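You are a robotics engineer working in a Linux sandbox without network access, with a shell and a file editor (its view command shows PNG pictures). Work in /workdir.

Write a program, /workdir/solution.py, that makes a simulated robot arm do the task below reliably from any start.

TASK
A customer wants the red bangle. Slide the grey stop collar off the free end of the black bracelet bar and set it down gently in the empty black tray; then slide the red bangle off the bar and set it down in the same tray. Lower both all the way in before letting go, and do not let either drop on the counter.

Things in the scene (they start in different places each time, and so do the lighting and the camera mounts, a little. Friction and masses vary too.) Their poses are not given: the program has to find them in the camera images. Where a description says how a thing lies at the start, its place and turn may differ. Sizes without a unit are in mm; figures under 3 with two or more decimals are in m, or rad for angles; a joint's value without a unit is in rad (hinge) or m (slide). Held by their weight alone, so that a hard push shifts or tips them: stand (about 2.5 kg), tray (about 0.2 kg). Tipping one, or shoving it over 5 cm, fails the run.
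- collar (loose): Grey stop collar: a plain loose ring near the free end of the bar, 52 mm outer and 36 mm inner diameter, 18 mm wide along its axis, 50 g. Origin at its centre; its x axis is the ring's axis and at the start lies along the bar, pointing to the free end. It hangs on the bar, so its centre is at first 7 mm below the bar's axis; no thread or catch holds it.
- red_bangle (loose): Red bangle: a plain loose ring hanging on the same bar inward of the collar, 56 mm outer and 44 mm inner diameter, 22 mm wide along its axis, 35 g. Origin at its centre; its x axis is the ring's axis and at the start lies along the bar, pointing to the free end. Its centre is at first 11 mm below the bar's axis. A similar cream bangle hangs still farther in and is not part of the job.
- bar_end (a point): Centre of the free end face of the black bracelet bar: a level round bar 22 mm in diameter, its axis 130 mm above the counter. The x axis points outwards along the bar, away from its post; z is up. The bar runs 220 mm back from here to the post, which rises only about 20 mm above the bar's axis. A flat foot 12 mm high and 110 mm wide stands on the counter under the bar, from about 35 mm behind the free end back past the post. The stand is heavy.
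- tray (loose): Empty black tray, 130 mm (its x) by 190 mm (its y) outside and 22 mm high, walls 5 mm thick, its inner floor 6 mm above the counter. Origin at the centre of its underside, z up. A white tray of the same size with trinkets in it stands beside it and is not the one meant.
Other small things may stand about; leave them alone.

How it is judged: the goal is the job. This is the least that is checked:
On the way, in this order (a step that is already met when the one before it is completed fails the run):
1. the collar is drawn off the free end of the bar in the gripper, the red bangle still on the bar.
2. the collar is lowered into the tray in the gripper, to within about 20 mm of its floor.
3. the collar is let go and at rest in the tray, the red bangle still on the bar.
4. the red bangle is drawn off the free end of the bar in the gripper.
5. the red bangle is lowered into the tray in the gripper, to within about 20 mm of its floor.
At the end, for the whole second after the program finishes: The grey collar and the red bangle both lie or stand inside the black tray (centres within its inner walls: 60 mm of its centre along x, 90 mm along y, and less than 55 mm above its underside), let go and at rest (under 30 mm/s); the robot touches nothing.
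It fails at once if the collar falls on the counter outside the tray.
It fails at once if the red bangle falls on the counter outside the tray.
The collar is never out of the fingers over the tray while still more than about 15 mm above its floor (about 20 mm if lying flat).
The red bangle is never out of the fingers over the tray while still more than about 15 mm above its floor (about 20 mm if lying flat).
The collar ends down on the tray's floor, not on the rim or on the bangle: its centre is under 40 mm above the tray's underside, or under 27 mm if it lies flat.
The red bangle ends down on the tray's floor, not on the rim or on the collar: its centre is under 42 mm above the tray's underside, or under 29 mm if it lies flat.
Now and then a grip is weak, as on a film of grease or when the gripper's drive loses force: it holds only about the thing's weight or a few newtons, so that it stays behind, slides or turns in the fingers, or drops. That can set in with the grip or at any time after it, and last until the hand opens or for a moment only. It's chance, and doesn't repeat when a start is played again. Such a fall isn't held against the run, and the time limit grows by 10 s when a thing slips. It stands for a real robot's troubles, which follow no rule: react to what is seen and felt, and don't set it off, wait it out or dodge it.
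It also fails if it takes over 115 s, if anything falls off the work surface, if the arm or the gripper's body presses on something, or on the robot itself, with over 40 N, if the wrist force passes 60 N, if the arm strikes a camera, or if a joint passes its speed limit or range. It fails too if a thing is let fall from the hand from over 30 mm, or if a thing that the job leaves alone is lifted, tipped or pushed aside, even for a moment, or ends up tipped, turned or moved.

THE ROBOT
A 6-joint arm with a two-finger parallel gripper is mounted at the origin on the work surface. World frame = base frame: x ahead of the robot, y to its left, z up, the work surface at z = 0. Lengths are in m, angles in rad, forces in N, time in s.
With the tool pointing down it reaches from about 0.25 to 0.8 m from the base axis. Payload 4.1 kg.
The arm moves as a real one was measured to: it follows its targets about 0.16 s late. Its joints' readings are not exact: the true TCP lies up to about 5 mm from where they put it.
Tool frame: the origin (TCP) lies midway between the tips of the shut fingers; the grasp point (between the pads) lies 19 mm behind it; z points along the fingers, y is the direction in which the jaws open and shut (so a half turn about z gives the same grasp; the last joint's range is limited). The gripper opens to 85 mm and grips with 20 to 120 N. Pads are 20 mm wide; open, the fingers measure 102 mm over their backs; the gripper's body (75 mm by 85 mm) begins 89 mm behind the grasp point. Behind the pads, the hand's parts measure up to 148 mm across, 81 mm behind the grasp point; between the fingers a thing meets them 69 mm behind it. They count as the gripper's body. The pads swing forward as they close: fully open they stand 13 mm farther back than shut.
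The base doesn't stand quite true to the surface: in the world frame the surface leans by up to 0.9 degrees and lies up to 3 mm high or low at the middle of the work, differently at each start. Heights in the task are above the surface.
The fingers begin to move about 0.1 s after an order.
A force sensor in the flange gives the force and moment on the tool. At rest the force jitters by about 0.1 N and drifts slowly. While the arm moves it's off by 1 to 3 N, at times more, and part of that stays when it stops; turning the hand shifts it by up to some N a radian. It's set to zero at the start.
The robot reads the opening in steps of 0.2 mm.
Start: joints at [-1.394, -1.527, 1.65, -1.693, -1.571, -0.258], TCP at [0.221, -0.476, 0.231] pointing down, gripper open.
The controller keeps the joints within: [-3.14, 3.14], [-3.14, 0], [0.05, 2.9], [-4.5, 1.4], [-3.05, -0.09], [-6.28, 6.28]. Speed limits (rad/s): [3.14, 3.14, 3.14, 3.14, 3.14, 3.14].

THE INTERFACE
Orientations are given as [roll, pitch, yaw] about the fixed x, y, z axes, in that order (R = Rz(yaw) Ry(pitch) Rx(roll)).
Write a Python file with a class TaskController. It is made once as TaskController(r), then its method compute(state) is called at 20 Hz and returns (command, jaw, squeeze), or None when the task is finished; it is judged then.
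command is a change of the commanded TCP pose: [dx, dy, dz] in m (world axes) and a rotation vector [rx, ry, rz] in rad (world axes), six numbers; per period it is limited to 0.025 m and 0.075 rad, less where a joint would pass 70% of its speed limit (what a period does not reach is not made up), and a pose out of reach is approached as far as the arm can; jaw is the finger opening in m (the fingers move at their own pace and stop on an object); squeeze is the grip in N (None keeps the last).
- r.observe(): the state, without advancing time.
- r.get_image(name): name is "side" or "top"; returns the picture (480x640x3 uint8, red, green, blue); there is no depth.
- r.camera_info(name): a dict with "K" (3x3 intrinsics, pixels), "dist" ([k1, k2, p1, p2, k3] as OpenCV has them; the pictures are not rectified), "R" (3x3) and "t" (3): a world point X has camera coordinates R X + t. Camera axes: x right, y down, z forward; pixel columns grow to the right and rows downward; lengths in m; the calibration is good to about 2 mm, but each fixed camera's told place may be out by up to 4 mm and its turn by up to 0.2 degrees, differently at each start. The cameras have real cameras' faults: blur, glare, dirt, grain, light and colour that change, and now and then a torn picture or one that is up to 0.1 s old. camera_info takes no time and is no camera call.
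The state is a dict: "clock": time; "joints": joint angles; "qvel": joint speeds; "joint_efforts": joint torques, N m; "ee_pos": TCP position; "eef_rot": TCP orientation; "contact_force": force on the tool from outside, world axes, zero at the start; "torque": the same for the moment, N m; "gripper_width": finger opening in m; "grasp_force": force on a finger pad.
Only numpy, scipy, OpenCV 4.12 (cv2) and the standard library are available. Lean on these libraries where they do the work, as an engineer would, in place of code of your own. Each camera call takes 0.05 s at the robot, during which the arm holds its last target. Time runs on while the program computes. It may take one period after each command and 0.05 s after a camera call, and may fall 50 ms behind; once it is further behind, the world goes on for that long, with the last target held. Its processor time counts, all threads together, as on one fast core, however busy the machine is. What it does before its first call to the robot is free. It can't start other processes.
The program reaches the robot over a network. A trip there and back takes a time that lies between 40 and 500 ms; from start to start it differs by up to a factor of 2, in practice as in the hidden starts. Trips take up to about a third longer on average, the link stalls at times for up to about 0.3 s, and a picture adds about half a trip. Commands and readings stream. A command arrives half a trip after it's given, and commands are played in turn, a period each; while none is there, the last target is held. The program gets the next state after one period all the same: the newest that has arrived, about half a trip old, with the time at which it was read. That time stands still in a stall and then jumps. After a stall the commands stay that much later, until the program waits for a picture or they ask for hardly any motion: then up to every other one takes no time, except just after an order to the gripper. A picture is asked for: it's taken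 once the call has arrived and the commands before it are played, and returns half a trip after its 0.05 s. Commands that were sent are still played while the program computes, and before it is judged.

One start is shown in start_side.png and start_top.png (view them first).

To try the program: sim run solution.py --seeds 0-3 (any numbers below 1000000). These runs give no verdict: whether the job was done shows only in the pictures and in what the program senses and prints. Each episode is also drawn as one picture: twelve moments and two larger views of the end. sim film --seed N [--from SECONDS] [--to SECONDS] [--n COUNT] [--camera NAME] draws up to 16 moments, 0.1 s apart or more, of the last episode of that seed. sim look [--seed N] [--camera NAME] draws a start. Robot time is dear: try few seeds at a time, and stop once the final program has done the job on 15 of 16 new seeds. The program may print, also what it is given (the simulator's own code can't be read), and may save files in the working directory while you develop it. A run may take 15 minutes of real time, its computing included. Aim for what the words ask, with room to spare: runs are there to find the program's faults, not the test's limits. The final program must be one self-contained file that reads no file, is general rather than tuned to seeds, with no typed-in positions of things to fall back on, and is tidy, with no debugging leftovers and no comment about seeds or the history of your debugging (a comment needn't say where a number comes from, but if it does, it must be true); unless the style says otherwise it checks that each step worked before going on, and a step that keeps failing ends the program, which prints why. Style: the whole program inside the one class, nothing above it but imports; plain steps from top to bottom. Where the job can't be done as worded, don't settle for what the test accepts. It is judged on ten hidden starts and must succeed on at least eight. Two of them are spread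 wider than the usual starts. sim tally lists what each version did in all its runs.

View /workdir/start_side.png

View /workdir/start_top.png

```bash
cd /workdir; ls -la; sim --help; nproc; python3 -c "import cv2,scipy,numpy;print(cv2.__version__,scipy.__version__,numpy.__version__)"
```

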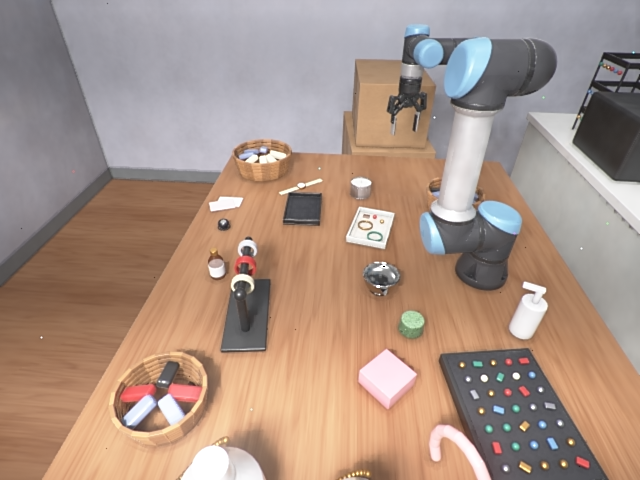

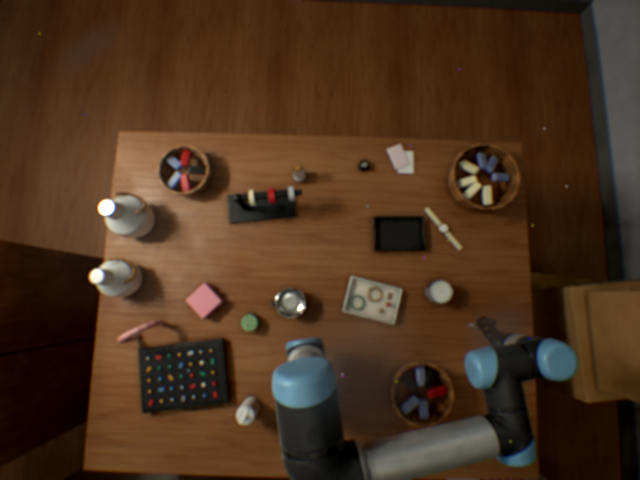

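```text
total 696
drwxr-xr-x  3 agent agent   4096 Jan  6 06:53 .
drwxr-xr-x 23 root  root    4096 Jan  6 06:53 ..
drwxr-xr-x  2 agent agent   4096 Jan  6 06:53 pics
-rw-r--r--  1 agent agent 335627 Jan  1  1970 start_side.png
-rw-r--r--  1 agent agent 360947 Jan  1  1970 start_top.png
usage: sim [-h] {run,look,film,tally} ...

positional arguments:
  {run,look,film,tally}

options:
  -h, --help            show this help message and exit
4
4.12.0 1.16.1 2.3.5
```

```bash
cd /workdir; sim run --help; sim look --help; sim film --help; sim tally; ls pics; for s in 0 1 2 3 4 5; do sim look --seed $s; done; ls pics; python3 -c "import matplotlib; print('mpl')"
```

```text
usage: sim run [-h] [--seeds SEEDS] [--film] program

positional arguments:
  program

options:
  -h, --help     show this help message and exit
  --seeds SEEDS
  --film
usage: sim look [-h] [--seed SEED] [--camera CAMERA]

options:
  -h, --help       show this help message and exit
  --seed SEED
  --camera CAMERA
usage: sim film [-h] [--seed SEED] [--from START] [--to STOP] [--n N]
                [--camera CAMERA]

options:
  -h, --help       show this help message and exit
  --seed SEED
  --from START
  --to STOP
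  --n N
  --camera CAMERA
no runs yet
picture: /workdir/pics/look_1.png
picture: /workdir/pics/look_2.png
picture: /workdir/pics/look_3.png
picture: /workdir/pics/look_4.png
picture: /workdir/pics/look_5.png
picture: /workdir/pics/look_6.png
look_1.png
look_2.png
look_3.png
look_4.png
look_5.png
look_6.png
Traceback (most recent call last):
  File "<string>", line 1, in <module>
    import matplotlib; print('mpl')
    ^^^^^^^^^^^^^^^^^
ModuleNotFoundError: No module named 'matplotlib'
```

View /workdir/pics/look_1.png

```bash
cd /workdir; python3 -c "
import cv2
for i in range(1,7): print(cv2.imread(f'pics/look_{i}.png').shape)"
```

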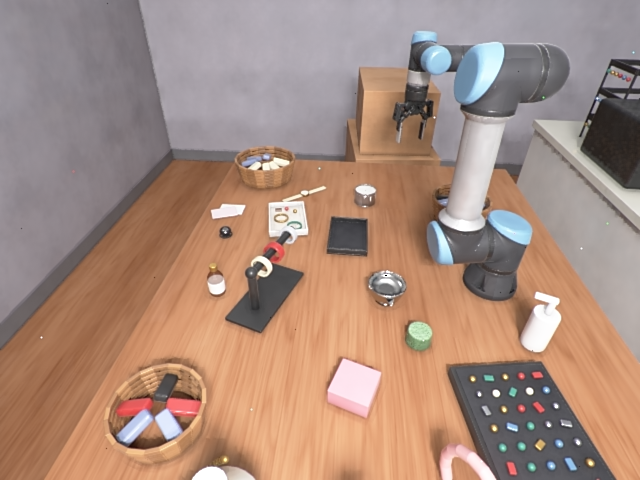

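```text
(480, 640, 3)
(480, 640, 3)
(480, 640, 3)
(480, 640, 3)
(480, 640, 3)
(480, 640, 3)
```

```bash
cd /workdir; mkdir -p data; cat > cap.py <<'E'
import numpy as np, pickle, time, os
class TaskController:
    def __init__(s,r):
        s.r=r
    def compute(s,st):
        r=s.r
        d={'st':st,'info':{n:r.camera_info(n) for n in('side','top')},'img':{'side':[],'top':[]}}
        for i in range(3):
            for n in('side','top'):
                d['img'][n].append(r.get_image(n)); print(r.observe()['clock'])
        print(st,d['info'])
        k=len(os.listdir('/workdir/data'))
        pickle.dump(d,open(f'/workdir/data/c_{time.time():.3f}.pkl','wb'))
        return None
E
sim run cap.py --seeds 0-1; ls data pics
```

```text
seed 0: ran (5.45 s)
  peaks (forces smoothed over 0.04 s; joint_speed as a share of its limit): {'wrist_N': 0.02, 'joint_speed': 0.0}
  printed:
    0.5
    1.2417
    1.875
    2.5583
    3.2333
    3.8833
    {'clock': 0.0, 'joints': array([-1.3941  , -1.527096,  1.649604, -1.6932  , -1.5708  , -0.258108]), 'qvel': array([ 2.19669044e-05,  5.77880383e-05, -2.82019577e-04, -6.33236893e-04,
           -2.73340988e-04, -1.71162428e-04]), 'joint_efforts': array([-1.34146025e-01, -2.46631065e+01, -2.29682736e+01, -2.54603768e+00,
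           -7.67783448e-03,  1.11552015e-02]), 'ee_pos': array([ 0.22113695, -0.47613912,  0.23115472]), 'eef_rot': array([-3.14156958e+00,  1.01808525e-04, -1.13599200e+00]), 'contact_force': array([0., 0., 0.]), 'torque': array([-5.21134265e-05, -7.33252560e-04,  4.43552099e-04]), 'grasp_force': 0.0, 'gripper_width': 0.08547} {'side': {'K': array([[391.58,   0.  , 319.92],
           [  0.  , 391.13, 238.51],
           [  0.  ,   0.  ,   1.  ]]), 'dist': array([-0.05389,  0.05909, -0.00084,  0.00067, -0.01916]), 'R': array([[-0.99673441, -0.07929966,  0.01523394],
           [-0.05944953,  0.59296719, -0.80302905],
           [ 0.05464671, -0.80131234, -0.59574513]]), 't': array([0.49686254, 0.13204622, 1.15124513])}, 'top': {'K': array([[334.85714286,   0.        , 323.5       ],
           [  0.        , 334.85714286, 248.64285714],
           [  0.        ,   0.        ,   1.        ]]), 'dist': array([-0.0303,  0.    ,  0.    ,  0.    ,  0.    ]), 'R': array([[-0.00589976, -0.99996278, -0.0062951 ],
           [-0.9891267 ,  0.00676068, -0.14691037],
           [ 0.14694746,  0.00535992, -0.98912978]]), 't': array([-0.03120749,  0.51016103,  1.1697695 ])}}
seed 1: ran (5.46 s)
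  peaks (forces smoothed over 0.04 s; joint_speed as a share of its limit): {'wrist_N': 0.03, 'joint_speed': 0.0}
  printed:
    0.4667
    1.2083
    1.9167
    2.6333
    3.2583
    3.9167
    {'clock': 0.0, 'joints': array([-1.3941  , -1.527096,  1.649604, -1.6932  , -1.5708  , -0.258096]), 'qvel': array([-1.56036599e-04,  4.11141399e-05, -3.54289691e-04, -2.10275825e-04,
            5.45150850e-04,  5.53544027e-04]), 'joint_efforts': array([  0.32477256, -24.98010331, -22.9236128 ,  -2.53007777,
             0.04599591,   0.02594842]), 'ee_pos': array([ 0.22113695, -0.47613912,  0.23115472]), 'eef_rot': array([-3.14156958e+00,  1.01808801e-04, -1.13600400e+00]), 'contact_force': array([0., 0., 0.]), 'torque': array([0.00849881, 0.00566555, 0.00320245]), 'grasp_force': 0.0, 'gripper_width': 0.08547} {'side': {'K': array([[391.58,   0.  , 319.92],
           [  0.  , 391.13, 238.51],
           [  0.  ,   0.  ,   1.  ]]), 'dist': array([-0.05389,  0.05909, -0.00084,  0.00067, -0.01916]), 'R': array([[-0.99870298, -0.05059213, -0.0057265 ],
           [-0.02556898,  0.59561462, -0.80286328],
           [ 0.04402935, -0.80167553, -0.59613569]]), 't': array([0.49900887, 0.10487088, 1.17569632])}, 'top': {'K': array([[334.85714286,   0.        , 323.5       ],
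           [  0.        , 334.85714286, 248.64285714],
           [  0.        ,   0.        ,   1.        ]]), 'dist': array([-0.0303,  0.    ,  0.    ,  0.    ,  0.    ]), 'R': array([[-0.02004756, -0.99979796, -0.00146179],
           [-0.98944805,  0.02004983, -0.14349414],
           [ 0.14349445, -0.00143034, -0.98965009]]), 't': array([-0.01128505,  0.5095515 ,  1.19305806])}}
2 run
data:
c_1799218490.185.pkl
c_1799218490.291.pkl

pics:
look_1.png
look_2.png
look_3.png
look_4.png
look_5.png
look_6.png
```

```bash
cd /workdir; i=0; for f in data/c_*; do mv $f data/s$i.pkl; i=$((i+1)); done; sed -i 's/range(3)/range(2)/; s/print(st,d\[.info.\])/pass/' cap.py; for s in 2 3 4 5 6 7 8 9 10 11; do sim run cap.py --seeds $s | tr '\n' ' '; echo; mv data/c_* data/s$s.pkl; done
cat > mont.py <<'E'
import pickle,cv2,numpy as np
for n in('top','side'):
    T=[]
    for i in range(12):
        d=pickle.load(open(f'data/s{i}.pkl','rb')); im=d['img'][n][0][:,:,::-1]
        c=im[120:360,170:490] if n=='top' else im[150:390,150:470]
        T.append(cv2.resize(c,None,fx=1.5,fy=1.5,interpolation=cv2.INTER_CUBIC))
    cv2.imwrite(f'pics/m_{n}.png',np.vstack([np.hstack(T[i:i+4]) for i in(0,4,8)]))
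E
python3 mont.py
```

View /workdir/pics/m_top.png

View /workdir/pics/m_side.png

```text
seed 2: ran (3.48 s)   peaks (forces smoothed over 0.04 s; joint_speed as a share of its limit): {'wrist_N': 0.03, 'joint_speed': 0.0}   printed:     0.35     0.8833     1.4     2.025 1 run 
seed 3: ran (3.06 s)   peaks (forces smoothed over 0.04 s; joint_speed as a share of its limit): {'wrist_N': 0.03, 'joint_speed': 0.0}   printed:     0.3167     0.75     1.15     1.6417 1 run 
seed 4: ran (4.15 s)   peaks (forces smoothed over 0.04 s; joint_speed as a share of its limit): {'wrist_N': 0.02, 'joint_speed': 0.0}   printed:     0.5     1.15     1.9167     2.6333 1 run 
seed 5: ran (4.42 s)   peaks (forces smoothed over 0.04 s; joint_speed as a share of its limit): {'wrist_N': 0.01, 'joint_speed': 0.0}   printed:     0.5667     1.3583     2.1083     2.875 1 run 
seed 6: ran (3.51 s)   peaks (forces smoothed over 0.04 s; joint_speed as a share of its limit): {'wrist_N': 0.02, 'joint_speed': 0.0}   printed:     0.3417     0.9417     1.5083     2.0583 1 run 
seed 7: ran (4.29 s)   peaks (forces smoothed over 0.04 s; joint_speed as a share of its limit): {'wrist_N': 0.03, 'joint_speed': 0.0}   printed:     0.625     1.275     2.05     2.725 1 run 
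seed 8: ran (3.32 s)   peaks (forces smoothed over 0.04 s; joint_speed as a share of its limit): {'wrist_N': 0.02, 'joint_speed': 0.0}   printed:     0.3667     0.875     1.3917     1.9 1 run 
seed 9: ran (3.13 s)   peaks (forces smoothed over 0.04 s; joint_speed as a share of its limit): {'wrist_N': 0.02, 'joint_speed': 0.0}   printed:     0.3583     0.8083     1.275     1.6667 1 run 
seed 10: ran (4.41 s)   peaks (forces smoothed over 0.04 s; joint_speed as a share of its limit): {'wrist_N': 0.03, 'joint_speed': 0.0}   printed:     0.4917     1.2917     2.0417     2.8 1 run 
seed 11: ran (3.5 s)   peaks (forces smoothed over 0.04 s; joint_speed as a share of its limit): {'wrist_N': 0.03, 'joint_speed': 0.0}   printed:     0.35     0.9583     1.5083     2.05 1 run
```

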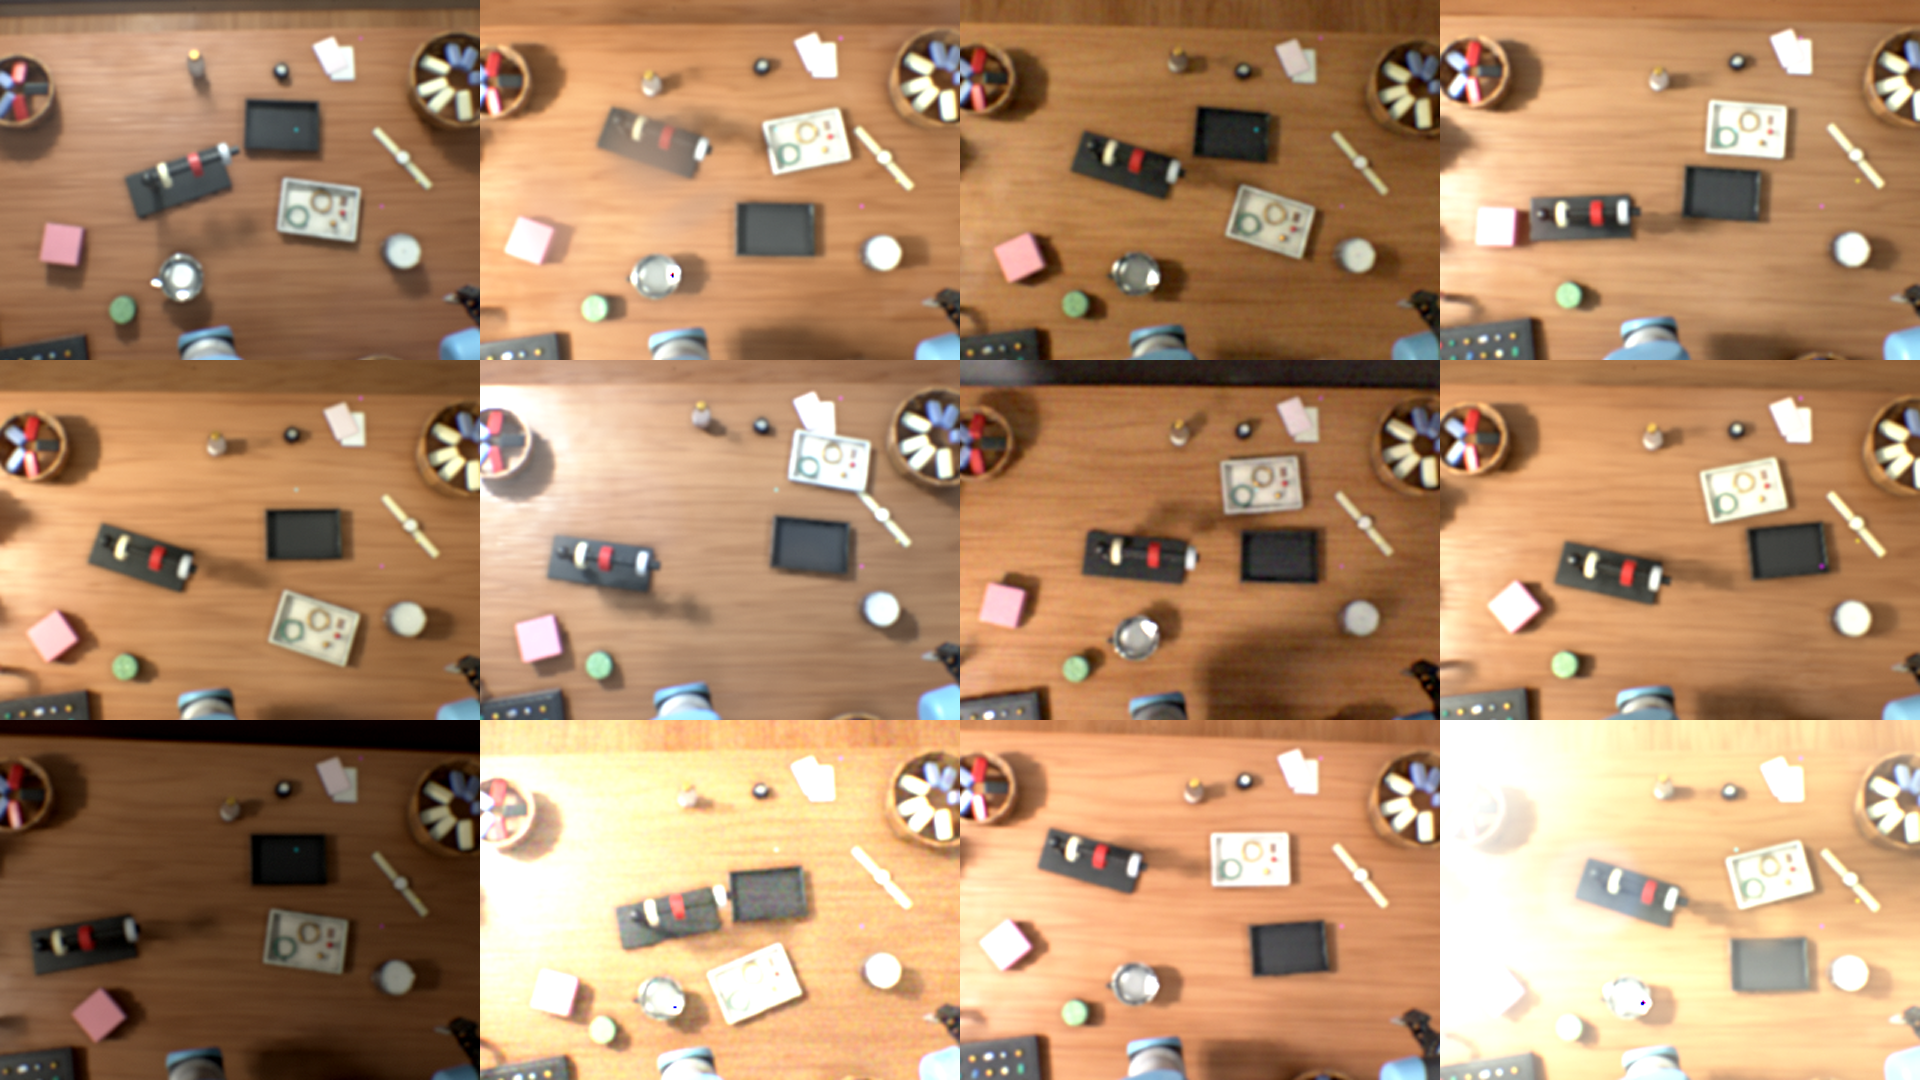

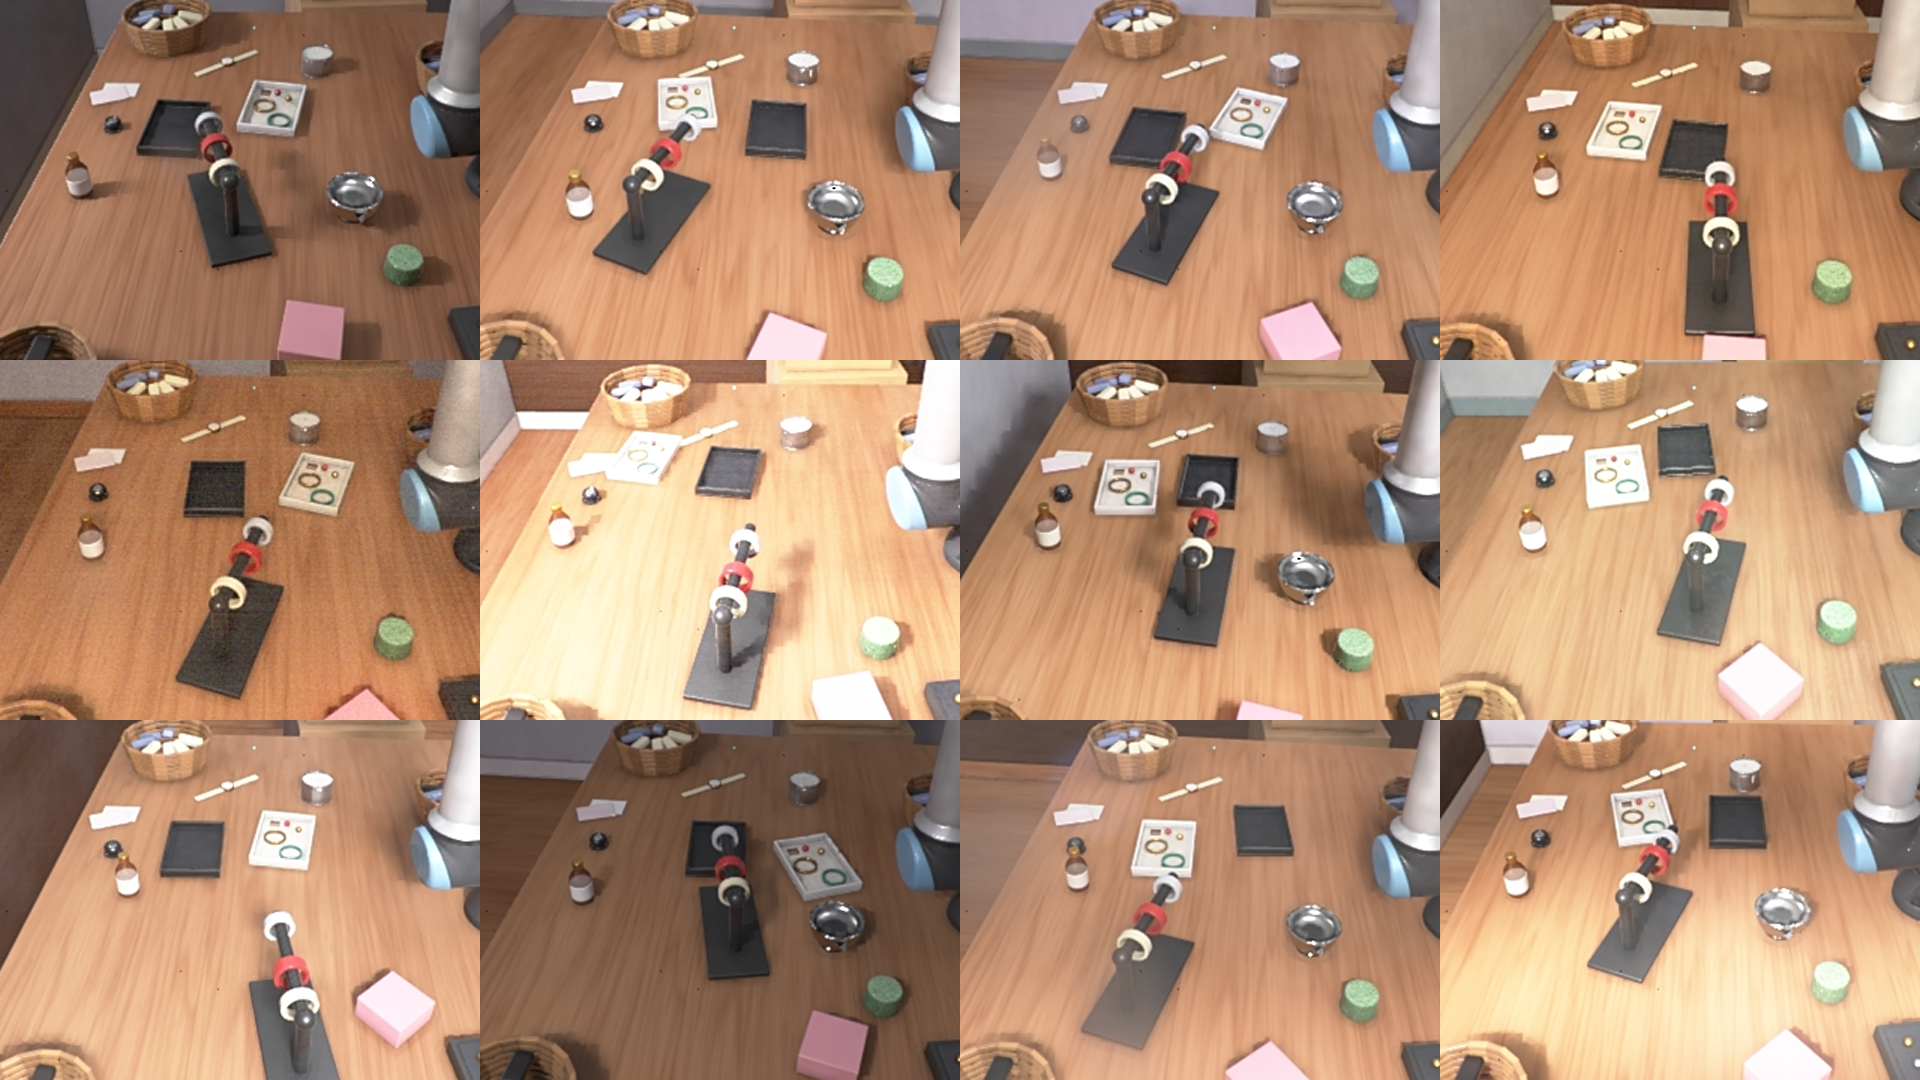

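```bash
cd /workdir; cat > z.py <<'E'
import pickle,cv2,numpy as np
T=[]
for i,(cs,ct) in {1:((265,275),(285,212)),9:((315,260),(300,240)),11:((275,255),(300,235))}.items():
    d=pickle.load(open(f'data/s{i}.pkl','rb'))
    row=[]
    for n,c in(('side',cs),('top',ct)):
        im=d['img'][n][0][:,:,::-1]
        row.append(cv2.resize(im[c[1]-60:c[1]+60,c[0]-60:c[0]+60],None,fx=5,fy=5,interpolation=cv2.INTER_CUBIC))
    T.append(np.vstack(row))
cv2.imwrite('pics/z.png',np.hstack(T))
E
python3 z.py
```

View /workdir/pics/z.png

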